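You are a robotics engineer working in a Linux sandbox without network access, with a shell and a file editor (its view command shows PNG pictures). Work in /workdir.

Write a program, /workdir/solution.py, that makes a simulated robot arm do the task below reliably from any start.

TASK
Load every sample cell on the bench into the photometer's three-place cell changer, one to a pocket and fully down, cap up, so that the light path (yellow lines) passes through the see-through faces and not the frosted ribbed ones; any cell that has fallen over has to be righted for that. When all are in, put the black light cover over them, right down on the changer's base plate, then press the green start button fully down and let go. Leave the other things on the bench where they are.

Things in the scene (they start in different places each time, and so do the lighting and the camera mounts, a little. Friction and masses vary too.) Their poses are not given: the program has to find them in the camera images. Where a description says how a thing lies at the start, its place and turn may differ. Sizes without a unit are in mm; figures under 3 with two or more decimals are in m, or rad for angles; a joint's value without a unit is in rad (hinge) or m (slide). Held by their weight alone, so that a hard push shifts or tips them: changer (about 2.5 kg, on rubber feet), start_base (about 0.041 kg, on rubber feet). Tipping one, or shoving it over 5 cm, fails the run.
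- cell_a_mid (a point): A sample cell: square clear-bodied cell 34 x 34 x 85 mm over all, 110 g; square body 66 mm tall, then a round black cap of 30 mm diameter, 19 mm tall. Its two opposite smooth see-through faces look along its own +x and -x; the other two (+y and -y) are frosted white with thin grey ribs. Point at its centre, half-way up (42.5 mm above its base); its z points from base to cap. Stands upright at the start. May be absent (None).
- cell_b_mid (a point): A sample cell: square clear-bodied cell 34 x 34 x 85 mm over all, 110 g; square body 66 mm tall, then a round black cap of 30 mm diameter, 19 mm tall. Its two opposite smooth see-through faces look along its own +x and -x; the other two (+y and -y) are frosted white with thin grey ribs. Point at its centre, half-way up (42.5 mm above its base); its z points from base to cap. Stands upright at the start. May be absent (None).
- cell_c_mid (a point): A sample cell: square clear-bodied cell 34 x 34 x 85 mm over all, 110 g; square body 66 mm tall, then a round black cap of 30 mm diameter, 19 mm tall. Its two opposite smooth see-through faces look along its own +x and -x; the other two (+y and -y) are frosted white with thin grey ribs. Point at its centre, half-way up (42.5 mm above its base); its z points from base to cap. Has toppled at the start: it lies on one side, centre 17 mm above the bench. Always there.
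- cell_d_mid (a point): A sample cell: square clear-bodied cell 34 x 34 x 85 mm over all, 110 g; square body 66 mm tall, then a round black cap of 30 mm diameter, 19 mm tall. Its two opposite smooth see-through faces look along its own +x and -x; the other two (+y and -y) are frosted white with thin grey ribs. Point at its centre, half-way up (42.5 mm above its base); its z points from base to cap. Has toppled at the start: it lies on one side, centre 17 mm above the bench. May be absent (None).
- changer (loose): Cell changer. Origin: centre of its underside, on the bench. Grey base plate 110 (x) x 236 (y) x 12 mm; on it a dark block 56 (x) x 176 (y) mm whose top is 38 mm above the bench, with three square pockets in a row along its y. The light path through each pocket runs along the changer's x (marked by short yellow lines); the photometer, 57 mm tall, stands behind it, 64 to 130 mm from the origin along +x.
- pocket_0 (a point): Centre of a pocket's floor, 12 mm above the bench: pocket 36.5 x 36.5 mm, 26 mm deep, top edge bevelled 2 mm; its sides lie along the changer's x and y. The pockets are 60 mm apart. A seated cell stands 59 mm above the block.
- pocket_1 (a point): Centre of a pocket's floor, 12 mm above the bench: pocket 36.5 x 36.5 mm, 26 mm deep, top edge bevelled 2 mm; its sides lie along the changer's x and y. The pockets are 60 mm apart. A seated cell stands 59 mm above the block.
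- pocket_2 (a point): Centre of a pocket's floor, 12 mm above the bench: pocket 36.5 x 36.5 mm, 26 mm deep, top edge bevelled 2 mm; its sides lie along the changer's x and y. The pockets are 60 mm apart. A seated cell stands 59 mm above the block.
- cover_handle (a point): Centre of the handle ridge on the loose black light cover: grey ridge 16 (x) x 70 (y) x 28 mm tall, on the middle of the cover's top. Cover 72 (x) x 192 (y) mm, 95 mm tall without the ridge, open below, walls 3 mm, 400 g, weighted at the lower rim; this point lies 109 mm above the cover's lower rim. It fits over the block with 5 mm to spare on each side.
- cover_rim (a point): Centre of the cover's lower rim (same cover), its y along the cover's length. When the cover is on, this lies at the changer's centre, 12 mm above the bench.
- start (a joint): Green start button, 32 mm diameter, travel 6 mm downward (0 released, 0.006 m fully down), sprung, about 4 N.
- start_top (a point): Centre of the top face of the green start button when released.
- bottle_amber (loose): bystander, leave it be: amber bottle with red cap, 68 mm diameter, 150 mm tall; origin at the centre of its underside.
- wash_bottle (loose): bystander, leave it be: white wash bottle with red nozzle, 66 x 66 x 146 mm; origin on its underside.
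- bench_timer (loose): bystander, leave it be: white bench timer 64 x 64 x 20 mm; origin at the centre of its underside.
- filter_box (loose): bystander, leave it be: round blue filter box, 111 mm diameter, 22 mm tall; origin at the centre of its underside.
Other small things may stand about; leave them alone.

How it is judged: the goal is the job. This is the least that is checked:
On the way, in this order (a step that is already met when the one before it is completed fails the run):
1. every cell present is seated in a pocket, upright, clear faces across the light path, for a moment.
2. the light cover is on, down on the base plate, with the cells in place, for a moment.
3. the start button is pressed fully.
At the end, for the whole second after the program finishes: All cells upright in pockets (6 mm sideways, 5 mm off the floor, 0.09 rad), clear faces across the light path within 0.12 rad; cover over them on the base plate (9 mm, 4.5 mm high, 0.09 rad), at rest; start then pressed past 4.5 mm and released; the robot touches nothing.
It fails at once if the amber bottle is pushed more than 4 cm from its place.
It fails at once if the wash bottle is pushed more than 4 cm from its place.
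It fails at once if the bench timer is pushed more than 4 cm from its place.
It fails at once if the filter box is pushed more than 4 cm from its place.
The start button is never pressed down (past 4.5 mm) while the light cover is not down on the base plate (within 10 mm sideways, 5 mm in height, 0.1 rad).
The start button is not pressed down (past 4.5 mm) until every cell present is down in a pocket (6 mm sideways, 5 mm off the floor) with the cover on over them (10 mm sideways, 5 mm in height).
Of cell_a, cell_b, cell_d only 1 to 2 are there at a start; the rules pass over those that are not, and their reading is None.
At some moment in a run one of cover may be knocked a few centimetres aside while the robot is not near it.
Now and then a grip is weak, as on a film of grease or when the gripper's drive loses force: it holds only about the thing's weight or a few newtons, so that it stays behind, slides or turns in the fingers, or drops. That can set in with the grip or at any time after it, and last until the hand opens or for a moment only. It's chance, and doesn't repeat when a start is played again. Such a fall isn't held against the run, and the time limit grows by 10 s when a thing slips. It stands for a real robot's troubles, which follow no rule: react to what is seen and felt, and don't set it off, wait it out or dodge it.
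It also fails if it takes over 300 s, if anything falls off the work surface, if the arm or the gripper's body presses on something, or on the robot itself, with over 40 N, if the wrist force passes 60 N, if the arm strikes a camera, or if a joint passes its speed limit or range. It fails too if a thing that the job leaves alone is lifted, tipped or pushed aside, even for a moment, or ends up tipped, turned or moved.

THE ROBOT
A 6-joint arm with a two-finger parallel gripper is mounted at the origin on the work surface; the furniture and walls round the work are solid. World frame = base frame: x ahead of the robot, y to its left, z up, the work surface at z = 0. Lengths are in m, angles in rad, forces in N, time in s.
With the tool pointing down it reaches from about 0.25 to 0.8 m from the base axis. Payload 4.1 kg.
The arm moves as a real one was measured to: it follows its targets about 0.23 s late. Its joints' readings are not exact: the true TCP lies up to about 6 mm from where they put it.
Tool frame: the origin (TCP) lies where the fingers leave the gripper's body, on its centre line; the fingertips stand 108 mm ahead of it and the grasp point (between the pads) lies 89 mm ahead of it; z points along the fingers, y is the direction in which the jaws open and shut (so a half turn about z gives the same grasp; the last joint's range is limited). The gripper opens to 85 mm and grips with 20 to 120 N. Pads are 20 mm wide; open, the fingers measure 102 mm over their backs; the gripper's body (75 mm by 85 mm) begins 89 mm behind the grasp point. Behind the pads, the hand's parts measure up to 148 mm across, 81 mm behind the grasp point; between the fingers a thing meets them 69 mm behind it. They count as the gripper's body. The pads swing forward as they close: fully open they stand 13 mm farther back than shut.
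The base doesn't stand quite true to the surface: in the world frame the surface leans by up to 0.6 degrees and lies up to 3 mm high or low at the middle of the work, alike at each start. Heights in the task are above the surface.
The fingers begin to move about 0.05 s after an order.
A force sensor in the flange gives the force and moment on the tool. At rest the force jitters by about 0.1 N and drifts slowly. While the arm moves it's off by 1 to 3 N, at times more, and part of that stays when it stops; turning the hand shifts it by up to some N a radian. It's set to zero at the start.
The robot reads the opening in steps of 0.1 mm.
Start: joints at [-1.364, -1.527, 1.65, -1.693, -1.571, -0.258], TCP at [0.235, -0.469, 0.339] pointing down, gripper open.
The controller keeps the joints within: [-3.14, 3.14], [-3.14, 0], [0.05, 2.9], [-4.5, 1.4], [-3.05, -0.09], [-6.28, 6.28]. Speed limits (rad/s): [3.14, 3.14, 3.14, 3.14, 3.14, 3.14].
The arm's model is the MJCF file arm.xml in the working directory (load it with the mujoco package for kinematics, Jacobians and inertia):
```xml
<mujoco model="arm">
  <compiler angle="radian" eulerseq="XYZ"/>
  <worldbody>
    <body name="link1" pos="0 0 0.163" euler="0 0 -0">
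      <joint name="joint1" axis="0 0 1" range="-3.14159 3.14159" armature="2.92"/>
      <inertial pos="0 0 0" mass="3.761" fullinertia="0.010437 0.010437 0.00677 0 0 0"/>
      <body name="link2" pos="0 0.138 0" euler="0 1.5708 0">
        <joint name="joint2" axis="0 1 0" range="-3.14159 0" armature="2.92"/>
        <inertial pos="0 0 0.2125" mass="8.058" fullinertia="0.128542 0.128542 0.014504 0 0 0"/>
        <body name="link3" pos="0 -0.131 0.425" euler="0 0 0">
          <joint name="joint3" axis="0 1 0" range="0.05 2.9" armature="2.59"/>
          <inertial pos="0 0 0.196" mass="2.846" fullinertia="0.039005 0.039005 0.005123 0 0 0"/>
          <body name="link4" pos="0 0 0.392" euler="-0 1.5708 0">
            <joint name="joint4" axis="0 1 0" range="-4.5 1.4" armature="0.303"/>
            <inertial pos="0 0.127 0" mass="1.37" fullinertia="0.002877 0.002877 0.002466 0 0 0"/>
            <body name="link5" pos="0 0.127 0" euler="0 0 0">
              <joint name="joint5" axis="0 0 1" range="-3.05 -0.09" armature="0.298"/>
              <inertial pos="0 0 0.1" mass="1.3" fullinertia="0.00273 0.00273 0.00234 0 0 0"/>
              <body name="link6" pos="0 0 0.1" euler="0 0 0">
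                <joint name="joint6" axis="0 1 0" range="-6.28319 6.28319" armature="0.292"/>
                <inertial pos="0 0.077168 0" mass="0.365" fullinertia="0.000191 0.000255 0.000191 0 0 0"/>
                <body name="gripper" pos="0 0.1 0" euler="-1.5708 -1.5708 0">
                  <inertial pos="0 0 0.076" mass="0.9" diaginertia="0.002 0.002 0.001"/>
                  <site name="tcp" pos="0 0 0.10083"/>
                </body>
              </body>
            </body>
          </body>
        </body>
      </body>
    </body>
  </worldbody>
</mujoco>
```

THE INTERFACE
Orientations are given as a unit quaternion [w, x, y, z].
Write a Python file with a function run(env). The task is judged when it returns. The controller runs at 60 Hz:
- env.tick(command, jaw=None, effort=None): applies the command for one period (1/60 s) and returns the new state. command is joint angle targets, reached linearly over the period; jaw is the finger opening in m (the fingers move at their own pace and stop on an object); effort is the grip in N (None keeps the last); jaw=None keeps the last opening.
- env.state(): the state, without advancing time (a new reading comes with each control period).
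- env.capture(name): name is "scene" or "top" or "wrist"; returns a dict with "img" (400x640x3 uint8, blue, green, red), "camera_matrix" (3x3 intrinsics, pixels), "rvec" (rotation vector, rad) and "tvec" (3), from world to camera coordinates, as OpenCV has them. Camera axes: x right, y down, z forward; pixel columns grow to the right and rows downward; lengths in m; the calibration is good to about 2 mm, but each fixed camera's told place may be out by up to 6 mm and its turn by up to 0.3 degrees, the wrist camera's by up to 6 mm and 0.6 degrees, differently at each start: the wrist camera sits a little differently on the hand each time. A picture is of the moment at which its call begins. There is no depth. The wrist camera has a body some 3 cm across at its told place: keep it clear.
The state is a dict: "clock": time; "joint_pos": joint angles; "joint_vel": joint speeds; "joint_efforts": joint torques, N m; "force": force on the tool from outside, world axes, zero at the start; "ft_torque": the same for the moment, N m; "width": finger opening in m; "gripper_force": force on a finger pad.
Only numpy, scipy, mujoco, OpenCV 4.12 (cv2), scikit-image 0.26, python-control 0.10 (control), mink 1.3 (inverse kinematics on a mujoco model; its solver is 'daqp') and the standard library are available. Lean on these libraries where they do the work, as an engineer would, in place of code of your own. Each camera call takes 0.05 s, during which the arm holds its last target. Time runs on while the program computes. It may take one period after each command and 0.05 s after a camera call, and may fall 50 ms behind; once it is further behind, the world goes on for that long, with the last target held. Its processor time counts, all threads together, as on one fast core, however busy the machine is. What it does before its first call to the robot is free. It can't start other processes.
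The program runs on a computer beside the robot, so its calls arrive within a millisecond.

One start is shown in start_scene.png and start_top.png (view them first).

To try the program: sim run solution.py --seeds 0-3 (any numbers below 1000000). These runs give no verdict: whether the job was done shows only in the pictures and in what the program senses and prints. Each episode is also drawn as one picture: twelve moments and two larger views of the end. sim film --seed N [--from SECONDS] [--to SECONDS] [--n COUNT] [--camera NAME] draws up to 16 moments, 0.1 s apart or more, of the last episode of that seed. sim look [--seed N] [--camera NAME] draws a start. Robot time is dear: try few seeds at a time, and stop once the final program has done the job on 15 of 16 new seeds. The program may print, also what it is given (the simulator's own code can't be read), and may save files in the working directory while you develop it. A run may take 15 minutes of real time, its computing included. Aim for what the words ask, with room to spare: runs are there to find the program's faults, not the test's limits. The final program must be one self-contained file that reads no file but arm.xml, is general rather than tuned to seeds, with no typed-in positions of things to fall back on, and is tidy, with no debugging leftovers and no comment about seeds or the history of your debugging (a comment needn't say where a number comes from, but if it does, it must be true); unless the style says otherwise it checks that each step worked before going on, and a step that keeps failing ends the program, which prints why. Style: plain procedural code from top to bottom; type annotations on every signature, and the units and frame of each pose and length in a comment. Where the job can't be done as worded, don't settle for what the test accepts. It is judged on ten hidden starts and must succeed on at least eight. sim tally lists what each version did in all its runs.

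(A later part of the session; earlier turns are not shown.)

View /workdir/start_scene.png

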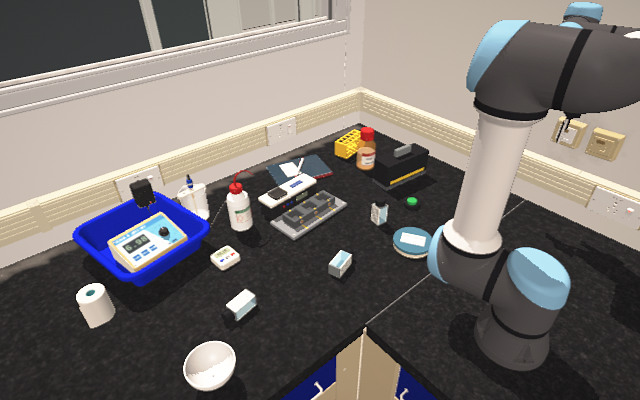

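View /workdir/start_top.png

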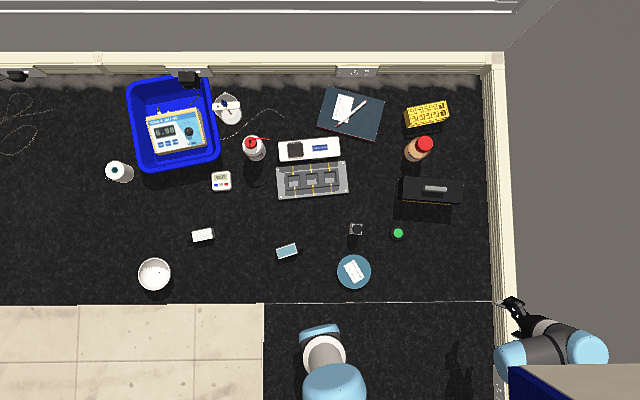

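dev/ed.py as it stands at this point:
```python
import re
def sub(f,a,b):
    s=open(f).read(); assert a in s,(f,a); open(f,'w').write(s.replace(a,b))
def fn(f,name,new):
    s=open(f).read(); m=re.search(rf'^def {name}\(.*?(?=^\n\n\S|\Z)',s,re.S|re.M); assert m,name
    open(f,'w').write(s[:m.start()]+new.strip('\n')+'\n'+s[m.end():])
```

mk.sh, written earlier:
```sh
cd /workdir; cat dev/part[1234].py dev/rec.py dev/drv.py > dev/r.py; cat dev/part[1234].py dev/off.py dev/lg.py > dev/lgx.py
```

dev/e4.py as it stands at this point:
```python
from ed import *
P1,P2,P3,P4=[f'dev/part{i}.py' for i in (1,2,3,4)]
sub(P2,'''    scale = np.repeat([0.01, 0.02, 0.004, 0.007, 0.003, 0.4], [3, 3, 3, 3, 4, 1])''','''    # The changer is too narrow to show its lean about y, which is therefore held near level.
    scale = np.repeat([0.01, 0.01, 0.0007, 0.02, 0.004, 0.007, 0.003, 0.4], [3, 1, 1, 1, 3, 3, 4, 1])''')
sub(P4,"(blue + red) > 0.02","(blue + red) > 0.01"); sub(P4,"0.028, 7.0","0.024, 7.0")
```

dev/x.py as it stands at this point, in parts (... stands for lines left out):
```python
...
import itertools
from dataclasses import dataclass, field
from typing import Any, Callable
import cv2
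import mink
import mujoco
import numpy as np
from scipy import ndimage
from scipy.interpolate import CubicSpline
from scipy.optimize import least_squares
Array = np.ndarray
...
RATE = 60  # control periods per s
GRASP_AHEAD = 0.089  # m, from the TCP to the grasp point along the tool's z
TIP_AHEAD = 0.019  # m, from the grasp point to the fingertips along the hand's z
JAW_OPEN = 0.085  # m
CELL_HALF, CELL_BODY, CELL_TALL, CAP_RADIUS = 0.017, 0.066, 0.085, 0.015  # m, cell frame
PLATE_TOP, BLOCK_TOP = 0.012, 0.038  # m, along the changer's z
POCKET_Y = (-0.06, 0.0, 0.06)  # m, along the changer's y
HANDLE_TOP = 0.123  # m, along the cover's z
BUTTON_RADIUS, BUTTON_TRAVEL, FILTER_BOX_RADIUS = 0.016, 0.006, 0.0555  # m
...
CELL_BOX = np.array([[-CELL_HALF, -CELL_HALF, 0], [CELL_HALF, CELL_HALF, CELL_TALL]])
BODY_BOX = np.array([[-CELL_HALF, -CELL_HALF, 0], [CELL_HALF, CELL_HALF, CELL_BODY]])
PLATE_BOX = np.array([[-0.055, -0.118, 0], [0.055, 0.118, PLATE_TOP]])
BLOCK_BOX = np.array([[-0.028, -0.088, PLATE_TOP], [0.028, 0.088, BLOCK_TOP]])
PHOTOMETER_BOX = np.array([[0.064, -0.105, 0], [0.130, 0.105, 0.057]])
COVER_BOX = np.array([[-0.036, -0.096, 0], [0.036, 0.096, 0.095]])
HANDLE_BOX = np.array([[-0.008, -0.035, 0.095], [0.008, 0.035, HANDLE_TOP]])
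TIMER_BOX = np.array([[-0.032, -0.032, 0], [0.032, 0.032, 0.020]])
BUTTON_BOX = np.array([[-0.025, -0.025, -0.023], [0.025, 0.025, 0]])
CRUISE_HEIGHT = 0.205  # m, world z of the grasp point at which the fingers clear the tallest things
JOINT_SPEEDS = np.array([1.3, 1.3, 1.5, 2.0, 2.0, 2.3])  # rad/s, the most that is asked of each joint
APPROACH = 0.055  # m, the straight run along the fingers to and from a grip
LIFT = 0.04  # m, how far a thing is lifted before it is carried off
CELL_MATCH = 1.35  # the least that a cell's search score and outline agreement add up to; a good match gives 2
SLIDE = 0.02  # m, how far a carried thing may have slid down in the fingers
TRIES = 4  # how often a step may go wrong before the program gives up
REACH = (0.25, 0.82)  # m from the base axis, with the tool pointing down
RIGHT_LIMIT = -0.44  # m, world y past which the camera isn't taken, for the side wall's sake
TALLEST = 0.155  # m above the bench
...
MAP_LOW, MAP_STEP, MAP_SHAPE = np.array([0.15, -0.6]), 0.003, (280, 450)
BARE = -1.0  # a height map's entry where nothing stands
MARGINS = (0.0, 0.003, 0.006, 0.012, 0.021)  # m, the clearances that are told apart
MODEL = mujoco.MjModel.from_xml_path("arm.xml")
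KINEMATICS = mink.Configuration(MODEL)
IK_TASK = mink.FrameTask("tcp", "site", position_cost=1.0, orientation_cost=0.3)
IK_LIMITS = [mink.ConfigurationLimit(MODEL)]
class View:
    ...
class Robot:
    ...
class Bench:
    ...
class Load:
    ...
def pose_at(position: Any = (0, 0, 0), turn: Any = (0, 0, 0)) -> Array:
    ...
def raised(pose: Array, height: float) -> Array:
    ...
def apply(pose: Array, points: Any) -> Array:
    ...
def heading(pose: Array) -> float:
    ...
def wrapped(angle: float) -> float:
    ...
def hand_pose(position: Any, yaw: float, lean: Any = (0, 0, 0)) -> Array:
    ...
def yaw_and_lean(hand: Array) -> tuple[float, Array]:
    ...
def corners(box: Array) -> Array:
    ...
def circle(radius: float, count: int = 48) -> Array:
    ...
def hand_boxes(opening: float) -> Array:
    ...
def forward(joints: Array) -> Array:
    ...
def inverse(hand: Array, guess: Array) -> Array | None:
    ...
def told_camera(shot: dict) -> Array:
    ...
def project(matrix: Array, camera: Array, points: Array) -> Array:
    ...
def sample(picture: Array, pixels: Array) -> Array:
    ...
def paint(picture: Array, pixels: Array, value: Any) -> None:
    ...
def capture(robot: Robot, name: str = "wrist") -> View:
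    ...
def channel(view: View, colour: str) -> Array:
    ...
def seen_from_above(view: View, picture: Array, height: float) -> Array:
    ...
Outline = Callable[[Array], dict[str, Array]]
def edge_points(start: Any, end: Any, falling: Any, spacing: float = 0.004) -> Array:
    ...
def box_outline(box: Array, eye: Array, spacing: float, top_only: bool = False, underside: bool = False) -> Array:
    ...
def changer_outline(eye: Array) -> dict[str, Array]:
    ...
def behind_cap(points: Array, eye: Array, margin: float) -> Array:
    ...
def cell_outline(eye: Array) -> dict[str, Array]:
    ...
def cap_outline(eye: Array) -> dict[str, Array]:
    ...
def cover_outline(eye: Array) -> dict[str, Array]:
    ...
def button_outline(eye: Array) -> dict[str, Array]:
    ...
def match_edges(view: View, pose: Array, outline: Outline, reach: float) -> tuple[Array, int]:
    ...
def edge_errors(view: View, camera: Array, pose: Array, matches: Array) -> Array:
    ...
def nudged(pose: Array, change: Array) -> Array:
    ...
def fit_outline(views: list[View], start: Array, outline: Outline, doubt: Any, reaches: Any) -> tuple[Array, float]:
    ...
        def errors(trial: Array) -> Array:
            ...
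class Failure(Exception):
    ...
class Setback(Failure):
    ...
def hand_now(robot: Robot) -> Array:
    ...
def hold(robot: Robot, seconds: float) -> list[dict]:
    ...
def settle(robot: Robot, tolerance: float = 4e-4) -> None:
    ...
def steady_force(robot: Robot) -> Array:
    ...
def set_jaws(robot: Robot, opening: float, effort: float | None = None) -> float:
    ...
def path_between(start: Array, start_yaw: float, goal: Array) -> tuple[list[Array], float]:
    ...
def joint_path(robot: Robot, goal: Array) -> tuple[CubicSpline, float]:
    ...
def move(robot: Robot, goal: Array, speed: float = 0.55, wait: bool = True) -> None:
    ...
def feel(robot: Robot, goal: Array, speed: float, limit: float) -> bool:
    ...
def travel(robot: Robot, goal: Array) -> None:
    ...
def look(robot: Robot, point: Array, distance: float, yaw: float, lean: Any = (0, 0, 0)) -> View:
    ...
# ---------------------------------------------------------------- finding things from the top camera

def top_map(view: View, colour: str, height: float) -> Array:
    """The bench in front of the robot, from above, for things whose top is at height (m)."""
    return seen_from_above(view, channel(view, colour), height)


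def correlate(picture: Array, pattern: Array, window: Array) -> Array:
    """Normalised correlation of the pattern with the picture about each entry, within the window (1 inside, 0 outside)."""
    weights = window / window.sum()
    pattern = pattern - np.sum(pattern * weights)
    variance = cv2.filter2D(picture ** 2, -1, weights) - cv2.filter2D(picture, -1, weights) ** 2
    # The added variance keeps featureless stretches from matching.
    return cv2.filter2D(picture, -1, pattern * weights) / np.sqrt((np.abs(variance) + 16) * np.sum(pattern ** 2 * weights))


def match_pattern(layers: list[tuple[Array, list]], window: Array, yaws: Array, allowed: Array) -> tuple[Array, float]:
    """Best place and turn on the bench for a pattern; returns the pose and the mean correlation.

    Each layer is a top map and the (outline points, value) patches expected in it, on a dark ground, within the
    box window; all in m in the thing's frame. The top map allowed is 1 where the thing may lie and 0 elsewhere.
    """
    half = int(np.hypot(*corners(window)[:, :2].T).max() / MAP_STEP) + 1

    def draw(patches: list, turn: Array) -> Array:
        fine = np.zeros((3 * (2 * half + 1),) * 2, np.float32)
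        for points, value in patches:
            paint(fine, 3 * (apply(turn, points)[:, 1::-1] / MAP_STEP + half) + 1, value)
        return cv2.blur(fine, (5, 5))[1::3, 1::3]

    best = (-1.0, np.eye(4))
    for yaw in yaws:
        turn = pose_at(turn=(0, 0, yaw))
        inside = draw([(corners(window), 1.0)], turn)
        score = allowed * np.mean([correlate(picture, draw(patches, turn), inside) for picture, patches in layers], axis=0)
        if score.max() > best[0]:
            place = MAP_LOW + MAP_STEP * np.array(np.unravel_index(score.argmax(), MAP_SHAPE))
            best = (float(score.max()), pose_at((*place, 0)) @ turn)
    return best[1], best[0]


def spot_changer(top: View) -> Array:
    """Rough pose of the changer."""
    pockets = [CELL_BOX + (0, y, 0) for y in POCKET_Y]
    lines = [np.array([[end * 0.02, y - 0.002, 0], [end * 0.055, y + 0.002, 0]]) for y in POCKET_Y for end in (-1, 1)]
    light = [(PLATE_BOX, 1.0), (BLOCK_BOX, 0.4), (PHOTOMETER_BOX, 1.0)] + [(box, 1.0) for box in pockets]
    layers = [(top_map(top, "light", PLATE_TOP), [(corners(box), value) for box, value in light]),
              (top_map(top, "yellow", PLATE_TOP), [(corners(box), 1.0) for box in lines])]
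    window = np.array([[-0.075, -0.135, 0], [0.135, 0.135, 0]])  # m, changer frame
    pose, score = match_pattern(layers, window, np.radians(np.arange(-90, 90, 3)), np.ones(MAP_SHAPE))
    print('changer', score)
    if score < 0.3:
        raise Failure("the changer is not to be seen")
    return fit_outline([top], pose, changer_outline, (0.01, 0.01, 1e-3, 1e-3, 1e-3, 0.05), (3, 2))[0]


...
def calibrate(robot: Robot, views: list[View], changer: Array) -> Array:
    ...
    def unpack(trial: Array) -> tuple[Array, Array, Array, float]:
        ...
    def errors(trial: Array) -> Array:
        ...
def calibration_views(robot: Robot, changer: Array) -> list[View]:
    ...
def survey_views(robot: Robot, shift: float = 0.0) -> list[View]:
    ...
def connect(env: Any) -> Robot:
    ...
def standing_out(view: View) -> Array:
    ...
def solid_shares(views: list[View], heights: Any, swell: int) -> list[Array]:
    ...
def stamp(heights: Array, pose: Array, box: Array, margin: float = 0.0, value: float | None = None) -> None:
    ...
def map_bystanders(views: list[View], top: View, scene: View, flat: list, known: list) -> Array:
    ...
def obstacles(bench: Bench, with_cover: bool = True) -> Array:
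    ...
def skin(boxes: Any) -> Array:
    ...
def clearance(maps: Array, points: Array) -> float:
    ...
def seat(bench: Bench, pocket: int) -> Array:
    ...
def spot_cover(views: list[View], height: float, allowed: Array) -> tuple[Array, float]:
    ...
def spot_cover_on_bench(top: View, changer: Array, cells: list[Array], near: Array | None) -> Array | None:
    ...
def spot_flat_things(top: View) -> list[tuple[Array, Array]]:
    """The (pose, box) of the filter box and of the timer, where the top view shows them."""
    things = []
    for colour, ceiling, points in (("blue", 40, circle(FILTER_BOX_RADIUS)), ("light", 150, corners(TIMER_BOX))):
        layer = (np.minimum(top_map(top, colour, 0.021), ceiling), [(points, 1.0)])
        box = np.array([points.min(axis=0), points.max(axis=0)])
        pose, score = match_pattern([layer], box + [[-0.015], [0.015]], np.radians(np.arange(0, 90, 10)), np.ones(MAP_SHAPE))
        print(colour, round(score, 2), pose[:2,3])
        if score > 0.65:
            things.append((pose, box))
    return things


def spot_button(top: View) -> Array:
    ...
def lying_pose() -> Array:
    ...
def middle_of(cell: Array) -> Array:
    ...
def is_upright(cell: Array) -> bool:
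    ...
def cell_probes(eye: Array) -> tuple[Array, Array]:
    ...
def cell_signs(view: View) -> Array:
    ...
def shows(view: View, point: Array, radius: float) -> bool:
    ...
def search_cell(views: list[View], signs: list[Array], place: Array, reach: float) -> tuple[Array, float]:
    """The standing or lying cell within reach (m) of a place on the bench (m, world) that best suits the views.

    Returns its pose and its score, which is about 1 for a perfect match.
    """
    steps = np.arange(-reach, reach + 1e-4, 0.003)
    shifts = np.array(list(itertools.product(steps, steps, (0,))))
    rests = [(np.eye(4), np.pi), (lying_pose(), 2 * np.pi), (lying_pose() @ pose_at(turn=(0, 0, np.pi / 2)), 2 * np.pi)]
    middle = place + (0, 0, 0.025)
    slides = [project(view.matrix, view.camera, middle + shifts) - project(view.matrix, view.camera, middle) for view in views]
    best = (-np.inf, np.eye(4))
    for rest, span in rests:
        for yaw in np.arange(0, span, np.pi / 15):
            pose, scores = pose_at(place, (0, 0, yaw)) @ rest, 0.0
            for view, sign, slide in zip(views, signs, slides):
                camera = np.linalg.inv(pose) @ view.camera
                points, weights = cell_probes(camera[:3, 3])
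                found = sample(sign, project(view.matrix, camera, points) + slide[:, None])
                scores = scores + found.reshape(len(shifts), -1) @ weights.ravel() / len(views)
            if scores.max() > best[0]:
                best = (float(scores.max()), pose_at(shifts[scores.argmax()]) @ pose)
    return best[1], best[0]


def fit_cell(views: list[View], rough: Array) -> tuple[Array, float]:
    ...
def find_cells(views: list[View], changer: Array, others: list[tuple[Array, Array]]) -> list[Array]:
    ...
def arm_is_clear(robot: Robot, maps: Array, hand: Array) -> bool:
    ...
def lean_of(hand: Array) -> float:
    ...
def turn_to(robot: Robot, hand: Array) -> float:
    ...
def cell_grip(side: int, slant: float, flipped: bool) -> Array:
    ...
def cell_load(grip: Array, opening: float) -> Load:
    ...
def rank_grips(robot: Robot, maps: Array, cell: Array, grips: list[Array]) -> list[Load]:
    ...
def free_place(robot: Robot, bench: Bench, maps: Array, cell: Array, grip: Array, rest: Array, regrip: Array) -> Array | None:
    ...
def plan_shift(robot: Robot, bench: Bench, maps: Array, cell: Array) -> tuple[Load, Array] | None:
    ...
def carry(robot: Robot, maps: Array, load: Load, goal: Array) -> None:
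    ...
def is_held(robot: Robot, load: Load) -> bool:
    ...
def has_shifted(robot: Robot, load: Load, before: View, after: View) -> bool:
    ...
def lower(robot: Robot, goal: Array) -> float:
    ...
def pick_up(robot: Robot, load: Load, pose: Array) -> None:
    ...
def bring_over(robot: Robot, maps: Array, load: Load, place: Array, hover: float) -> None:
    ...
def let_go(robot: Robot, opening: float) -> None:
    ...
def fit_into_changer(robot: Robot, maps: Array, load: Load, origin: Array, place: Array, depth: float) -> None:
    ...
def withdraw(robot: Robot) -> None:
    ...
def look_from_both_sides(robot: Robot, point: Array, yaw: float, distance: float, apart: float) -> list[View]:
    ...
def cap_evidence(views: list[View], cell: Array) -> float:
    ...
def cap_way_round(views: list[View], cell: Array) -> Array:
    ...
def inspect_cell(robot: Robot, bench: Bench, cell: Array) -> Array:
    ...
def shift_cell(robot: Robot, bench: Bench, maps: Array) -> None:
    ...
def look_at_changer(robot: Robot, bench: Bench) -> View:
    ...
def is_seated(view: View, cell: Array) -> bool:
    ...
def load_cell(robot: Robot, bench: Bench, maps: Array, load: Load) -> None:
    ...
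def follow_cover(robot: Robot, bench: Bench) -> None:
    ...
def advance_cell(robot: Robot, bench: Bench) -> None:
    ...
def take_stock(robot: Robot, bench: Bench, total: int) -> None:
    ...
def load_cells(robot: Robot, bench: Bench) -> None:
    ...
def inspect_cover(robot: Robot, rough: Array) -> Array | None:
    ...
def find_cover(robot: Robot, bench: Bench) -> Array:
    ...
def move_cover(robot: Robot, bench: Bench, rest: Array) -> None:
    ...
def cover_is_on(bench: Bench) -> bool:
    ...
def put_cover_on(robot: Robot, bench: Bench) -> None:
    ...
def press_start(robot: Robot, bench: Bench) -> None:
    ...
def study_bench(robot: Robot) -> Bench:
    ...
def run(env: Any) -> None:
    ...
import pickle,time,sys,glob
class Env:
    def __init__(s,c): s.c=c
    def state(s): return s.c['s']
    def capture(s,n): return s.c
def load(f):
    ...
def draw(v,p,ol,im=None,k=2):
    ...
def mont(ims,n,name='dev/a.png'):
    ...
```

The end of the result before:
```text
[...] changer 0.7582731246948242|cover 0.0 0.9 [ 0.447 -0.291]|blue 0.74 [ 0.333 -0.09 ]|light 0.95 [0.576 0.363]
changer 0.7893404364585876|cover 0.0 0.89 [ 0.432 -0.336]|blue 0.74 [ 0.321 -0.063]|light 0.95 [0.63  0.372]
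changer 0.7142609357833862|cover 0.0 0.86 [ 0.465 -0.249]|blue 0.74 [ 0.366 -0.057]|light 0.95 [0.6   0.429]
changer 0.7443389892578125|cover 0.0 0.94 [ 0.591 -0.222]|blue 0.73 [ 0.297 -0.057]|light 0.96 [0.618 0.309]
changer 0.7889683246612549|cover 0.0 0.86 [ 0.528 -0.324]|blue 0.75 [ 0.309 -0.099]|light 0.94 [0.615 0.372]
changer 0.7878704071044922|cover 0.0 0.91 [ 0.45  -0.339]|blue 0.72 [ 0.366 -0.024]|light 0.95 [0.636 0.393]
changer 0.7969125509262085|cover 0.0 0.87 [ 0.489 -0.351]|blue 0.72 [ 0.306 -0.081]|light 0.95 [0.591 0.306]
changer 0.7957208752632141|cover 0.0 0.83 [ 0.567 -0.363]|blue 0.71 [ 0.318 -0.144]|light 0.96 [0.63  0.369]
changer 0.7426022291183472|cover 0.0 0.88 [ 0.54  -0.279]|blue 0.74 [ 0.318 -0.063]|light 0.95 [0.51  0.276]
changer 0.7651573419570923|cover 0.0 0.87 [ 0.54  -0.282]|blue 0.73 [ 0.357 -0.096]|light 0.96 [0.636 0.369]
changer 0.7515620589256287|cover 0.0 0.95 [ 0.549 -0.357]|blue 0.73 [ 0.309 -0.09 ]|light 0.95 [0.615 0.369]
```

```bash
cd /workdir; cat > dev/e7.py <<'E'
from ed import *
P1,P2,P3,P4=[f'dev/part{i}.py' for i in (1,2,3,4)]
fn(P2,'correlate','''
def correlate(picture: Array, pattern: Array, window: Array) -> Array:
    """Normalised correlation of the pattern at each place in the picture, within the window (1 inside, 0 outside)."""
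    weights = window / window.sum()
    pattern = pattern - np.sum(pattern * weights)
    mean, square, product = (cv2.matchTemplate(values, kernel, cv2.TM_CCORR) for values, kernel in
                             ((picture, weights), (picture ** 2, weights), (picture, pattern * weights)))
    # The added variance keeps featureless stretches from matching.
    return product / np.sqrt((np.abs(square - mean ** 2) + 16) * np.sum(pattern ** 2 * weights))
''')
s=open(P2).read(); a=s.index("    best = (-1.0, np.eye(4))"); b=s.index("    return best[1], best[0]")
open(P2,'w').write(s[:a]+'''    j, i, wide, tall = cv2.boundingRect(allowed.astype(np.uint8))
    crops = [(np.pad(picture, half)[i:i + tall + 2 * half, j:j + wide + 2 * half], patches) for picture, patches in layers]
    best = (-1.0, np.eye(4))
    for yaw in yaws:
        turn = pose_at(turn=(0, 0, yaw))
        inside = draw([(corners(window), 1.0)], turn)
        score = np.mean([correlate(picture, draw(patches, turn), inside) for picture, patches in crops], axis=0)
        score *= allowed[i:i + tall, j:j + wide]
        if score.max() > best[0]:
            place = MAP_LOW + MAP_STEP * (np.array(np.unravel_index(score.argmax(), score.shape)) + (i, j))
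            best = (float(score.max()), pose_at((*place, 0)) @ turn)
'''+s[b:])
sub(P3,"if score > 0.65:","if score > 0.55:")
sub(P2,"np.arange(-90, 90, 3)","np.arange(-90, 90, 4)")
E
PYTHONPATH=dev python dev/e7.py; sh dev/mk.sh; cat dev/part[1234].py dev/off.py dev/t.py > dev/x.py; python dev/x.py | paste -s -d'|' | sed 's/|changer/\nchanger/g' | head -4
cat > dev/fin.sh <<'E'
cd /workdir; cat dev/part[1234].py | grep -v -E "^ *(if score\+agreed>[0-9.]+: )?print\('" > solution.py
E
sh dev/fin.sh; cat solution.py; awk 'length>125' solution.py | wc -l
```

```text
changer 0.7414237260818481|0.7962570190429688|cal 9 [  7.6  -5.7  -1.5   7.7  -0.   -2.4  -1.9   2.1   3.3   4.9  -2.  -10.3  -0.1  -0.3   1.3   1.6  -8.7] 0.173|cover 0.0 0.94 [ 0.633 -0.015]|cover 0.015 0.9 [ 0.633 -0.018]|cover 0.03 0.87 [ 0.63  -0.024]|cover 0.045 0.8 [ 0.627 -0.033]|cover 0.06 0.71 [ 0.624 -0.039]|cover 0.075 0.61 [ 0.624 -0.036]|cover 0.09 0.53 [ 0.672 -0.069]|cover 0.105 0.56 [ 0.585 -0.078]|0.5469987392425537
changer 0.7547993659973145|cover 0.0 0.86 [ 0.441 -0.318]|blue 0.74 [0.381 0.018]|light 0.95 [0.582 0.363]
changer 0.8293389081954956|cover 0.0 0.89 [ 0.519 -0.213]|blue 0.73 [ 0.306 -0.009]|light 0.95 [0.585 0.414]
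changer 0.7717686295509338|cover 0.0 0.84 [ 0.48  -0.219]|blue 0.75 [ 0.336 -0.102]|light 0.95 [0.615 0.375]
"""Load the sample cells into the changer, put the light cover on and press start.

Units: lengths in m, angles in rad, forces in N, times in s, picture places in pixels.
A pose is a 4x4 matrix that takes its own frame to the world frame, unless a comment names another.
Frames:
  world    the robot's base: x ahead, y left, z up
  hand     the tool frame moved to the grasp point: z along the fingers, y along the jaws' travel
  cell     centre of the underside: z towards the cap, x through the see-through faces
  changer  centre of the underside: x along the light path, y along the row of pockets
  cover    centre of the lower rim: y along its length, z up
  button   centre of the top face, z up
"""
import itertools
from dataclasses import dataclass, field
from typing import Any, Callable

import cv2
import mink
import mujoco
import numpy as np
from scipy import ndimage
from scipy.interpolate import CubicSpline
from scipy.optimize import least_squares

Array = np.ndarray

# ---------------------------------------------------------------- dimensions

RATE = 60  # control periods per s
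GRASP_AHEAD = 0.089  # m, from the TCP to the grasp point along the tool's z
TIP_AHEAD = 0.019  # m, from the grasp point to the fingertips along the hand's z
JAW_OPEN = 0.085  # m
CELL_HALF, CELL_BODY, CELL_TALL, CAP_RADIUS = 0.017, 0.066, 0.085, 0.015  # m, cell frame
PLATE_TOP, BLOCK_TOP = 0.012, 0.038  # m, along the changer's z
POCKET_Y = (-0.06, 0.0, 0.06)  # m, along the changer's y
HANDLE_TOP = 0.123  # m, along the cover's z
BUTTON_RADIUS, BUTTON_TRAVEL, FILTER_BOX_RADIUS = 0.016, 0.006, 0.0555  # m

# A box is [lowest corner, highest corner], in m in the frame of the thing it belongs to.
CELL_BOX = np.array([[-CELL_HALF, -CELL_HALF, 0], [CELL_HALF, CELL_HALF, CELL_TALL]])
BODY_BOX = np.array([[-CELL_HALF, -CELL_HALF, 0], [CELL_HALF, CELL_HALF, CELL_BODY]])
PLATE_BOX = np.array([[-0.055, -0.118, 0], [0.055, 0.118, PLATE_TOP]])
BLOCK_BOX = np.array([[-0.028, -0.088, PLATE_TOP], [0.028, 0.088, BLOCK_TOP]])
PHOTOMETER_BOX = np.array([[0.064, -0.105, 0], [0.130, 0.105, 0.057]])
COVER_BOX = np.array([[-0.036, -0.096, 0], [0.036, 0.096, 0.095]])
HANDLE_BOX = np.array([[-0.008, -0.035, 0.095], [0.008, 0.035, HANDLE_TOP]])
TIMER_BOX = np.array([[-0.032, -0.032, 0], [0.032, 0.032, 0.020]])
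BUTTON_BOX = np.array([[-0.025, -0.025, -0.023], [0.025, 0.025, 0]])

CRUISE_HEIGHT = 0.205  # m, world z of the grasp point at which the fingers clear the tallest things
JOINT_SPEEDS = np.array([1.3, 1.3, 1.5, 2.0, 2.0, 2.3])  # rad/s, the most that is asked of each joint
APPROACH = 0.055  # m, the straight run along the fingers to and from a grip
LIFT = 0.04  # m, how far a thing is lifted before it is carried off
CELL_MATCH = 1.35  # the least that a cell's search score and outline agreement add up to; a good match gives 2
SLIDE = 0.02  # m, how far a carried thing may have slid down in the fingers
TRIES = 4  # how often a step may go wrong before the program gives up
REACH = (0.25, 0.82)  # m from the base axis, with the tool pointing down
RIGHT_LIMIT = -0.44  # m, world y past which the camera isn't taken, for the side wall's sake
TALLEST = 0.155  # m above the bench
# Entry [i, j] of a top map lies at MAP_LOW + MAP_STEP * (i, j), in m along the world's x and y.
MAP_LOW, MAP_STEP, MAP_SHAPE = np.array([0.15, -0.6]), 0.003, (280, 450)
BARE = -1.0  # a height map's entry where nothing stands
MARGINS = (0.0, 0.003, 0.006, 0.012, 0.021)  # m, the clearances that are told apart

MODEL = mujoco.MjModel.from_xml_path("arm.xml")
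KINEMATICS = mink.Configuration(MODEL)
IK_TASK = mink.FrameTask("tcp", "site", position_cost=1.0, orientation_cost=0.3)
IK_LIMITS = [mink.ConfigurationLimit(MODEL)]


@dataclass
class View:
    """One picture and where it was taken from."""
    image: Array  # BGR, float32
    matrix: Array  # intrinsics, pixels
    camera: Array  # pose of the camera
    joints: Array  # rad, as read when it was taken
    clear: Array  # True for the pixels that the hand doesn't hide


@dataclass
class Robot:
    """The arm and what has been learnt about it."""
    env: Any
    target: Array  # rad, the last joint command
    mount: Array  # pose of the wrist camera in the hand frame
    offsets: Array = field(default_factory=lambda: np.zeros(6))  # rad, true joint angles less their readings
    yaw: float = 0.0  # rad, the hand's turn about the world's z, counted through whole turns


@dataclass
class Bench:
    """Where things are."""
    changer: Array  # pose
    cover: Array  # pose
    button: Array  # pose
    heights: Array  # top map of the bystanders' heights, m
    flat: list[tuple[Array, Array]]  # (pose, box) of the filter box and the timer
    top_camera: Array  # pose of the top camera, brought into line with the wrist camera
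    cells: list[Array]  # poses of the cells that are still loose
    filled: list[int] = field(default_factory=list)  # the pockets that hold a cell


@dataclass
class Load:
    """A thing to be held."""
    grip: Array  # pose of the hand in the thing's frame
    box: Array  # all of it, m, in its own frame
    marking: Array  # box round the part of it that the wrist camera watches, m, in its own frame
    opening: float  # m, the jaws' opening on the way in and out
    width: float  # m between the pads
    effort: float  # N


# ---------------------------------------------------------------- geometry

def pose_at(position: Any = (0, 0, 0), turn: Any = (0, 0, 0)) -> Array:
    """Pose from a position (m) and a rotation vector (rad), both in the parent frame."""
    pose = np.eye(4)
    pose[:3, :3] = cv2.Rodrigues(np.asarray(turn, float))[0]
    pose[:3, 3] = position
    return pose


def raised(pose: Array, height: float) -> Array:
    """The pose moved up the world's z by height (m)."""
    return pose_at((0, 0, height)) @ pose


def apply(pose: Array, points: Any) -> Array:
    """Points (m) taken from the pose's own frame to its parent frame."""
    return np.asarray(points) @ pose[:3, :3].T + pose[:3, 3]


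def heading(pose: Array) -> float:
    """Direction (rad) of the pose's x about the world's z."""
    return float(np.arctan2(pose[1, 0], pose[0, 0]))


def wrapped(angle: float) -> float:
    """The angle (rad) brought within half a turn of zero."""
    return (angle + np.pi) % (2 * np.pi) - np.pi


def hand_pose(position: Any, yaw: float, lean: Any = (0, 0, 0)) -> Array:
    """Hand at position (m, world), pointing down, turned by yaw and then by the rotation vector lean (rad, world)."""
    return pose_at(position, lean) @ pose_at(turn=(0, 0, yaw)) @ np.diag([1.0, -1.0, -1.0, 1.0])


def yaw_and_lean(hand: Array) -> tuple[float, Array]:
    """The yaw and lean (rad, world) that hand_pose needs to give this orientation."""
    axis = np.cross((0, 0, -1.0), hand[:3, 2])
    lean = axis / (np.linalg.norm(axis) + 1e-12) * np.arccos(np.clip(-hand[2, 2], -1, 1))
    return heading(pose_at(turn=-lean) @ hand), lean


def corners(box: Array) -> Array:
    """The box's eight corners (m, in its own frame)."""
    return np.array(list(itertools.product(*box.T)))


def circle(radius: float, count: int = 48) -> Array:
    """Points (m) on a level circle round the origin."""
    angles = np.linspace(0, 2 * np.pi, count, endpoint=False)
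    return radius * np.c_[np.cos(angles), np.sin(angles), 0 * angles]


def hand_boxes(opening: float) -> Array:
    """Boxes (m, hand frame) round the pads, fingers, knuckles, body and camera at this jaw opening (m)."""
    half = opening / 2
    return np.array([
        [[-0.011, half, -0.060], [0.011, half + 0.011, TIP_AHEAD]],
        [[-0.011, -half - 0.011, -0.060], [0.011, -half, TIP_AHEAD]],
        [[-0.016, -half - 0.026, -0.080], [0.016, half + 0.026, -0.056]],
        [[-0.018, -0.074, -0.110], [0.018, 0.074, -0.068]],
        [[-0.040, -0.045, -0.330], [0.040, 0.045, -0.082]],
        [[0.040, -0.022, -0.195], [0.092, 0.022, -0.148]]])


def forward(joints: Array) -> Array:
    """Pose of the hand at these true joint angles (rad)."""
    KINEMATICS.update(joints)
    return KINEMATICS.get_transform_frame_to_world("tcp", "site").as_matrix() @ pose_at((0, 0, GRASP_AHEAD))


def inverse(hand: Array, guess: Array) -> Array | None:
    """True joint angles (rad) near the guess that give the hand this pose; None if it is out of reach."""
    IK_TASK.set_target(mink.SE3.from_matrix(hand @ pose_at((0, 0, -GRASP_AHEAD))))
    KINEMATICS.update(guess)
    for _ in range(40):
        if np.linalg.norm(IK_TASK.compute_error(KINEMATICS)) < 2e-5:
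            return KINEMATICS.q.copy()
        step = mink.solve_ik(KINEMATICS, [IK_TASK], 1.0, "daqp", 1e-7, limits=IK_LIMITS)
        KINEMATICS.integrate_inplace(step / max(1.0, np.abs(step).max() / 0.4), 1.0)
    return None


# ---------------------------------------------------------------- pictures

def told_camera(shot: dict) -> Array:
    """Pose of the camera, as a capture tells it."""
    return np.linalg.inv(pose_at(np.ravel(shot["tvec"]), np.ravel(shot["rvec"])))


def project(matrix: Array, camera: Array, points: Array) -> Array:
    """Pixels of points (m), given in the same frame as the camera's pose."""
    rays = (points - camera[:3, 3]) @ camera[:3, :3] @ matrix.T
    return rays[..., :2] / np.maximum(rays[..., 2:], 1e-3)


def sample(picture: Array, pixels: Array) -> Array:
    """The picture's values at an (n, m, 2) array of pixels; zero outside it."""
    return cv2.remap(picture, pixels.astype(np.float32), None, cv2.INTER_LINEAR)


def paint(picture: Array, pixels: Array, value: Any) -> None:
    """Fill the convex hull of the pixels."""
    hull = cv2.convexHull(np.round(np.clip(pixels, -4e3, 4e3) * 16).astype(np.int32))
    cv2.fillConvexPoly(picture, hull, value, shift=4)


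def capture(robot: Robot, name: str = "wrist") -> View:
    """Take a picture; the wrist camera's pose comes from the joints and the mount, not as told."""
    state = robot.env.state()
    shot = robot.env.capture(name)
    matrix, joints = np.array(shot["camera_matrix"]), np.array(state["joint_pos"])
    camera, clear = told_camera(shot), np.ones(shot["img"].shape[:2], np.uint8)
    if name == "wrist":
        camera = forward(joints + robot.offsets) @ robot.mount
        for box in hand_boxes(state["width"])[:4]:
            paint(clear, project(matrix, robot.mount, corners(box)), 0)
        clear = cv2.erode(clear, np.ones((9, 9), np.uint8))
    return View(shot["img"].astype(np.float32), matrix, camera, joints, clear > 0)


def channel(view: View, colour: str) -> Array:
    """How strongly each pixel shows a colour: 'light', 'yellow', 'green', 'red' or (pale) 'blue'."""
    weights = {"light": (1 / 3, 1 / 3, 1 / 3), "yellow": (-1, 0.5, 0.5), "green": (-0.5, 1, -0.5), "red": (-0.3, -1.2, 1),
               "blue": (0, 1, -1)}[colour]
    return np.maximum(cv2.transform(view.image, np.array([weights], np.float32)), 0)


def seen_from_above(view: View, picture: Array, height: float) -> Array:
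    """The picture as a top map: laid on the world's level plane at height (m)."""
    grid = np.array([[0, MAP_STEP, MAP_LOW[0]], [MAP_STEP, 0, MAP_LOW[1]], [0, 0, height], [0, 0, 1]])
    homography = view.matrix @ np.linalg.inv(view.camera)[:3] @ grid
    return cv2.warpPerspective(picture, homography, MAP_SHAPE[::-1], flags=cv2.INTER_LINEAR | cv2.WARP_INVERSE_MAP)


# ---------------------------------------------------------------- fitting outlines

# An outline maps the camera's place (m, the thing's frame) to edges by colour. Each edge point is a
# row of place (m), direction along the edge, and direction in which the colour falls, in that frame.
Outline = Callable[[Array], dict[str, Array]]


def edge_points(start: Any, end: Any, falling: Any, spacing: float = 0.004) -> Array:
    """Edge points along a straight edge (m, the thing's frame), short of its corners."""
    start, end = np.asarray(start, float), np.asarray(end, float)
    length = np.linalg.norm(end - start)
    share = np.linspace(0.003, length - 0.003, max(2, int(length / spacing))) / length
    places = start + np.outer(share, end - start)
    return np.hstack([places, np.tile(np.r_[(end - start) / length, falling], (len(places), 1))])


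def box_outline(box: Array, eye: Array, spacing: float, top_only: bool = False, underside: bool = False) -> Array:
    """Edge points round the faces of a light box that the eye (m, box's frame) sees, its underside left out."""
    shown = np.array([eye < box[0], eye > box[1]])
    shown[0, 2] &= underside
    edges = [np.zeros((0, 9))]
    for (a, b), side_a, side_b in itertools.product(((0, 1), (0, 2), (1, 2)), (0, 1), (0, 1)):
        if shown[side_a, a] == shown[side_b, b] or (top_only and (b, side_b) != (2, 1)):
            continue
        ends = box.copy()
        ends[:, a], ends[:, b] = box[side_a, a], box[side_b, b]
        axis, side = (b, side_b) if shown[side_a, a] else (a, side_a)
        edges.append(edge_points(*ends, np.eye(3)[axis] * (2 * side - 1), spacing))
    return np.vstack(edges)


def changer_outline(eye: Array) -> dict[str, Array]:
    """The plate's top edges and both sides of the yellow lines."""
    lines = [edge_points((end * near, y + side * 0.0025, z), (end * far, y + side * 0.0025, z), (0, side, 0))
             for near, far, z in ((0.034, 0.054, PLATE_TOP), (0.020, 0.028, BLOCK_TOP))
             for y in POCKET_Y for end in (-1, 1) for side in (-1, 1)]
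    return {"light": box_outline(PLATE_BOX, eye, 0.006, top_only=True), "yellow": np.vstack(lines)}


def behind_cap(points: Array, eye: Array, margin: float) -> Array:
    """Which points the cap, swollen by margin, hides from the eye (all m, cell frame)."""
    rays = eye - points
    rays /= np.linalg.norm(rays, axis=1, keepdims=True)
    walk = points[:, None] + rays[:, None] * np.linspace(0, 0.05, 18)[:, None]
    inside = (np.hypot(walk[..., 0], walk[..., 1]) < CAP_RADIUS + margin) & (walk[..., 2] > CELL_BODY - 1e-4)
    return (inside & (walk[..., 2] < CELL_TALL + margin)).any(axis=1)


def cell_outline(eye: Array) -> dict[str, Array]:
    """The outline of the cell's light body."""
    edges = box_outline(BODY_BOX, eye, 0.003)
    return {"light": edges[~behind_cap(edges[:, :3], eye, 0.0015)]}


def cap_outline(eye: Array) -> dict[str, Array]:
< truncated lines 309-1038 >
...-> None:
    """Free the hand after a setback and take it up."""
    let_go(robot, max(0.050, robot.env.state()["width"]))
    hand = forward(robot.target + robot.offsets)
    move(robot, raised(hand, max(0.0, CRUISE_HEIGHT - hand[2, 3])), wait=False)


def look_from_both_sides(robot: Robot, point: Array, yaw: float, distance: float, apart: float) -> list[View]:
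    """Two wrist pictures of a point (m, world), taken apart (m) to either side of it along the hand's y."""
    spots = [apply(hand_pose(point, yaw), (0, side * apart, 0)) for side in (-1, 1)]
    for spot in spots:
        spot[:2] *= np.clip(np.hypot(*spot[:2]), 0.36, 0.74) / np.hypot(*spot[:2])
        spot[1] = max(spot[1], RIGHT_LIMIT)
    spots.sort(key=lambda spot: np.linalg.norm(spot - hand_now(robot)[:3, 3]))
    return [look(robot, spot, distance, yaw) for spot in spots]


# ---------------------------------------------------------------- the cells

def cap_evidence(views: list[View], cell: Array) -> float:
    """How much darker (grey levels) it is where this pose puts the lying cell's cap than round about it."""
    view = max(views, key=lambda view: view.camera[:3, 3] @ cell[:3, 2])
    camera, light = np.linalg.inv(cell) @ view.camera, channel(view, "light")
    across = np.linspace(-0.0155, 0.0155, 21)
    shoulder = np.array(list(itertools.product(across, across, (CELL_BODY,))))
    shoulder = shoulder[shoulder[:, :2] @ cell[2, :2] < 0.0125]  # its upper edge is lost in the top face's glare
    terms = np.c_[~behind_cap(shoulder, camera[:3, 3], 0.0), shoulder[:, :2], np.ones(len(shoulder))]
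    on_shoulder = np.linalg.lstsq(terms, sample(light, project(view.matrix, camera, shoulder)[None])[0], rcond=None)[0][0]
    sideways = np.cross(cell[2, :3], (0, 0, 0.023))
    ends = np.array([circle(0.006, 12) + (0, 0, CELL_TALL) + side * sideways for side in (0, -1, 1)])
    end, *beside = sample(light, project(view.matrix, camera, ends)).mean(axis=1)
    return float(on_shoulder + 0.5 * (min(beside) - end))


def cap_way_round(views: list[View], cell: Array) -> Array:
    """The lying cell's pose, turned end for end if its cap proves to be at the other end."""
    options = [cell, cell @ pose_at((0, 0, CELL_BODY), (np.pi, 0, 0))]
    evidence = [cap_evidence(views, option) for option in options]
    return options[int(np.argmax(evidence))]


def inspect_cell(robot: Robot, bench: Bench, cell: Array) -> Array:
    """Look closely at a cell that is thought to have this pose, a lying one from both ends; returns its true pose."""
    for _ in range(2):
        place = np.r_[middle_of(cell)[:2], bench.changer[2, 3]]
        line, apart = (cell[:3, 0] + 0.5 * cell[:3, 1], 0.13) if is_upright(cell) else (cell[:3, 2], 0.24)
        yaws = np.arctan2(line[1], line[0]) + np.array([-np.pi / 2, np.pi / 2])
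        yaw = min(yaws, key=lambda yaw: abs(wrapped(yaw)) + 0.5 * turn_to(robot, hand_pose(place, yaw)))
        views = look_from_both_sides(robot, place, yaw, 0.375, apart)
        rough, score = search_cell(views, [cell_signs(view) for view in views], place, 0.03)
        found, agreed = fit_cell(views, rough)
        if score + agreed < CELL_MATCH:
            break
        if is_upright(found):
            return found
        if abs(found[:3, 2] @ cell[:3, 2]) > 0.9:
            return cap_way_round(views, found)
        cell = found
    raise Setback("it is not where it was expected")


def shift_cell(robot: Robot, bench: Bench, maps: Array) -> None:
    """Set the first loose cell down in the open, upright if it can be gripped for that."""
    plan = plan_shift(robot, bench, maps, bench.cells[0])
    if plan is None:
        bench.cells.append(bench.cells.pop(0))
        raise Setback("there is no room to grip it")
    load, place = plan
    pick_up(robot, load, bench.cells[0])
    del bench.cells[0]
    bring_over(robot, maps, load, place, SLIDE + 0.01)
    lower(robot, place @ load.grip)
    let_go(robot, 0.060)
    bench.cells.insert(0, place)


def look_at_changer(robot: Robot, bench: Bench) -> View:
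    """A wrist picture of the pockets from the front; the changer's pose is brought up to date from it."""
    spot = apply(bench.changer, (-0.09, 0, PLATE_TOP))
    yaw = min(heading(bench.changer) + np.array([-0.5, 0, 0.5, 1]) * np.pi, key=lambda yaw: turn_to(robot, hand_pose(spot, yaw)))
    view = look(robot, spot, 0.44, yaw)
    changer, agreed = fit_outline([view], bench.changer, changer_outline, (0.01, 0.01, 1e-4, 1e-4, 1e-4, 0.05), (6, 3, 2))
    if agreed > 0.5 and np.abs(apply(changer, corners(BLOCK_BOX)) - apply(bench.changer, corners(BLOCK_BOX))).max() > 0.0012:
        bench.changer = changer
    return view


def is_seated(view: View, cell: Array) -> bool:
    """Whether the view shows a cell at this seated pose: its cap at the right height, a see-through face in front."""
    fitted, agreed = fit_outline([view], cell, cap_outline, (5e-4, 5e-4, 0.005, 1e-4, 1e-4, 1e-4), (3, 2))
    face = np.array(list(itertools.product((-CELL_HALF,), (-0.008, 0, 0.008), (0.036, 0.046, 0.056))))
    blue, _, red = np.median(sample(view.image, project(view.matrix, view.camera, apply(cell, face))[None])[0], axis=0)
    return agreed > 0.5 and -0.007 < fitted[2, 3] - cell[2, 3] < 0.003 and (blue - red) / (blue + red) > 0.01


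def load_cell(robot: Robot, bench: Bench, maps: Array, load: Load) -> None:
    """Take the first loose cell from above and seat it in the farthest free pocket, coming in from the front."""
    pick_up(robot, load, bench.cells[0])
    cell = bench.cells.pop(0)
    free = [pocket for pocket in range(len(POCKET_Y)) if pocket not in bench.filled]
    pocket = max(free, key=lambda pocket: np.linalg.norm(seat(bench, pocket)[:3, 3] - cell[:3, 3]))
    places = [seat(bench, pocket) @ pose_at(turn=(0, 0, turn)) for turn in (0, np.pi)]
    place = min(places, key=lambda place: turn_to(robot, place @ load.grip))
    in_front = pose_at(-0.11 * bench.changer[:3, 0]) @ place
    carry(robot, maps, load, in_front @ load.grip)
    fit_into_changer(robot, maps, load, cell, place, BLOCK_TOP - PLATE_TOP)
    if not is_seated(look_at_changer(robot, bench), seat(bench, pocket)):
        raise Setback("it is not seen seated in its pocket")
    bench.filled.append(pocket)


def follow_cover(robot: Robot, bench: Bench) -> None:
    """Update the cover's rough pose from the top camera, unless the arm hides it."""
    top = capture(robot, "top")
    top.camera = bench.top_camera
    cover = spot_cover_on_bench(top, bench.changer, bench.cells, bench.cover)
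    if cover is not None:
        bench.cover = cover


def advance_cell(robot: Robot, bench: Bench) -> None:
    """Take the first loose cell one step on: into a pocket if it can be gripped for that, else into the open.

    A cell is off the list of loose ones for as long as it isn't known where it is.
    """
    cell = inspect_cell(robot, bench, bench.cells.pop(0))
    follow_cover(robot, bench)
    maps = obstacles(bench)
    bench.cells.insert(0, cell)
    loads = rank_grips(robot, maps, cell, [cell_grip(1, 0, False), cell_grip(1, 0, True)]) if is_upright(cell) else []
    if loads:
        load_cell(robot, bench, maps, loads[0])
    else:
        shift_cell(robot, bench, maps)


def take_stock(robot: Robot, bench: Bench, total: int) -> None:
    """Find all the cells afresh, seated or loose; there should be total of them."""
    view = look_at_changer(robot, bench)
    bench.filled = [pocket for pocket in range(len(POCKET_Y)) if is_seated(view, seat(bench, pocket))]
    views = [view]
    for shift in (0.0, 0.06):
        if len(bench.filled) + len(bench.cells) < total:
            views += survey_views(robot, shift)
            bench.cells = find_cells(views, bench.changer, bench.flat + [(bench.button, BUTTON_BOX)])
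    if len(bench.filled) + len(bench.cells) < total:
        raise Failure("a cell has got to where it can't be made out")


def load_cells(robot: Robot, bench: Bench) -> None:
    """Seat every cell."""
    total, steps = len(bench.cells), 0
    while len(bench.filled) < total:
        if steps == 2 * TRIES:
            raise Failure(f"{steps} tries in a row have got no cell into a pocket")
        seated = len(bench.filled)
        try:
            advance_cell(robot, bench)
        except Setback as reason:
            print(f"Setback with a cell: {reason}.")
            withdraw(robot)
            if len(bench.filled) + len(bench.cells) < total:
                take_stock(robot, bench, total)
        steps = 0 if len(bench.filled) > seated else steps + 1


# ---------------------------------------------------------------- the cover and the button

def inspect_cover(robot: Robot, rough: Array) -> Array | None:
    """Look closely at the cover's handle where this rough pose puts it; returns its true pose if it is there.

    The handle shows whether one end of the cover is up on something. A sideways lean goes when it is gripped.
    """
    yaw = wrapped(2 * heading(rough)) / 2 - np.pi / 2
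    views = look_from_both_sides(robot, apply(rough, (0, 0, HANDLE_TOP)), yaw, 0.28, 0.07)
    level = fit_outline(views, rough, cover_outline, (0.008, 0.008, 0.01, 0.004, 0.004, 0.1), (12, 6, 3, 2))[0]
    free, agreed = fit_outline(views, level, cover_outline, (0.03, 0.03, 0.01, 0.2, 0.2, 0.1), (6, 3, 2))
    pitch = np.arcsin(free[2, 1]) if abs(free[2, 1]) > 0.05 else 0.0
    turn = pose_at(turn=(0, 0, np.arctan2(-free[0, 1], free[1, 1]))) @ pose_at(turn=(pitch, 0, 0))
    cover = pose_at(apply(free, (0, 0, HANDLE_TOP))) @ turn @ pose_at((0, 0, -HANDLE_TOP))
    return cover if agreed > 0.75 else None


def find_cover(robot: Robot, bench: Bench) -> Array:
    """The cover's true pose: where it was last known to be, or else anywhere from there to the changer."""
    cover = inspect_cover(robot, bench.cover)
    if cover is not None:
        return cover
    between = (bench.cover[:3, 3] + bench.changer[:3, 3]) / 2
    views = [look(robot, between + shift, 0.58, 0.0) for shift in ((0, -0.1, 0), (0, 0.1, 0))]
    allowed = np.zeros(MAP_SHAPE, np.float32)
    stamp(allowed, pose_at(between), np.array([[-0.17, -0.28, 0], [0.17, 0.28, 0]]), value=1)
    matches = [spot_cover(views, height, allowed) for height in np.arange(0, 0.11, 0.015)]
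    cover = inspect_cover(robot, max(matches, key=lambda match: match[1])[0])
    if cover is None:
        raise Setback("it can't be made out")
    return cover


def move_cover(robot: Robot, bench: Bench, rest: Array) -> None:
    """Carry the cover by its handle over the cells and down onto the base plate, or failing that to the pose rest."""
    maps = obstacles(bench, with_cover=False)
    grips = [hand_pose((0, 0, HANDLE_TOP - 0.007), yaw) for yaw in (-np.pi / 2, np.pi / 2)]
    grip = min(grips, key=lambda grip: turn_to(robot, bench.cover @ grip))
    marking = HANDLE_BOX + [[0, -0.012, 0], [0, 0.012, 0]]
    load = Load(grip, COVER_BOX, marking, 0.044, np.ptp(HANDLE_BOX[:, 0]), 60.0)
    pick_up(robot, load, bench.cover)
    places = [bench.changer @ pose_at((0, 0, PLATE_TOP), (0, 0, turn)) for turn in (0, np.pi)]
    place = min(places, key=lambda place: turn_to(robot, place @ grip))
    fit_into_changer(robot, maps, load, rest, place, CELL_TALL)
    bench.cover = place


def cover_is_on(bench: Bench) -> bool:
    """Whether the cover stands square over the block and down on the plate."""
    relative = np.linalg.inv(bench.changer) @ bench.cover
    return (np.hypot(*relative[:2, 3]) < 0.007 and abs(relative[2, 3] - PLATE_TOP) < 0.004
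            and abs(relative[0, 1]) < 0.06 and abs(relative[2, 1]) < 0.08)


def put_cover_on(robot: Robot, bench: Bench) -> None:
    """Look at the cover and move it until it is seen to be on."""
    follow_cover(robot, bench)
    rest = None  # the cover's pose on the bench before it was first moved
    for moves in range(TRIES + 1):
        try:
            bench.cover = find_cover(robot, bench)
            if cover_is_on(bench):
                return
            rest = bench.cover if rest is None else rest
            if moves < TRIES:
                move_cover(robot, bench, rest)
        except Setback as reason:
            print(f"Setback with the cover: {reason}.")
            withdraw(robot)
            look_at_changer(robot, bench)
    raise Failure("the cover would not go on")


def press_start(robot: Robot, bench: Bench) -> None:
    """Push the button to its stop with the shut fingers, and let go."""
    robot.env.tick(robot.target, 0.0, 40.0)
    maps, points = obstacles(bench), skin(hand_boxes(0.0)[2:])
    for distance in (0.36, 0.39, 0.42):
        views = look_from_both_sides(robot, bench.button[:3, 3], 0.0, distance, 0.06)
        button, agreed = fit_outline(views, bench.button, button_outline, (0.01, 0.01, 0.005, 1e-3, 1e-3, 1e-3), (20, 10, 5, 2))
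        if agreed < 0.5:
            continue
        hands = [hand_pose(button[:3, 3] + (0, 0, TIP_AHEAD), yaw) for yaw in np.radians(np.arange(-180, 180, 30))]
        hand = max(hands, key=lambda hand: clearance(maps, apply(hand, points)) - 0.001 * turn_to(robot, hand))
        travel(robot, raised(hand, 0.006))
        stopped = feel(robot, raised(hand, -BUTTON_TRAVEL - 0.01), 0.006, 9.0)
        depth = hand[2, 3] - hand_now(robot)[2, 3]
        move(robot, raised(hand, 0.12))
        if stopped and depth > BUTTON_TRAVEL - 0.001:
            return
    raise Failure("the start button could not be pressed to its stop")


# ---------------------------------------------------------------- the job

def study_bench(robot: Robot) -> Bench:
    """Calibrate the wrist camera and find everything."""
    top, scene = capture(robot, "top"), capture(robot, "scene")
    rough = spot_changer(top)
    views = calibration_views(robot, rough) + survey_views(robot)
    changer = calibrate(robot, views, rough)
    top.camera = pose_at(changer[:3, 3] - rough[:3, 3]) @ top.camera
    button, flat = spot_button(top), spot_flat_things(top)
    cells = find_cells(views, changer, flat + [(button, BUTTON_BOX)])
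    if not 2 <= len(cells) <= len(POCKET_Y):
        raise Failure(f"{len(cells)} cells are seen where there should be two or three")
    cover = spot_cover_on_bench(top, changer, cells, None)
    if cover is None:
        raise Failure("the cover is not to be seen")
    known = [(changer, PLATE_BOX), (changer, PHOTOMETER_BOX), (cover, COVER_BOX), (button, BUTTON_BOX)]
    heights = map_bystanders(views, top, scene, flat, known + [(cell, CELL_BOX) for cell in cells])
    return Bench(changer, cover, button, heights, flat, top.camera, cells)


def run(env: Any) -> None:
    """Do the whole job, or print why it could not be done."""
    robot = connect(env)
    try:
        bench = study_bench(robot)
        load_cells(robot, bench)
        put_cover_on(robot, bench)
        press_start(robot, bench)
        print("Done: cells loaded, cover on, start pressed.")
    except Failure as reason:
        print(f"Stopped: {reason}.")
12
```

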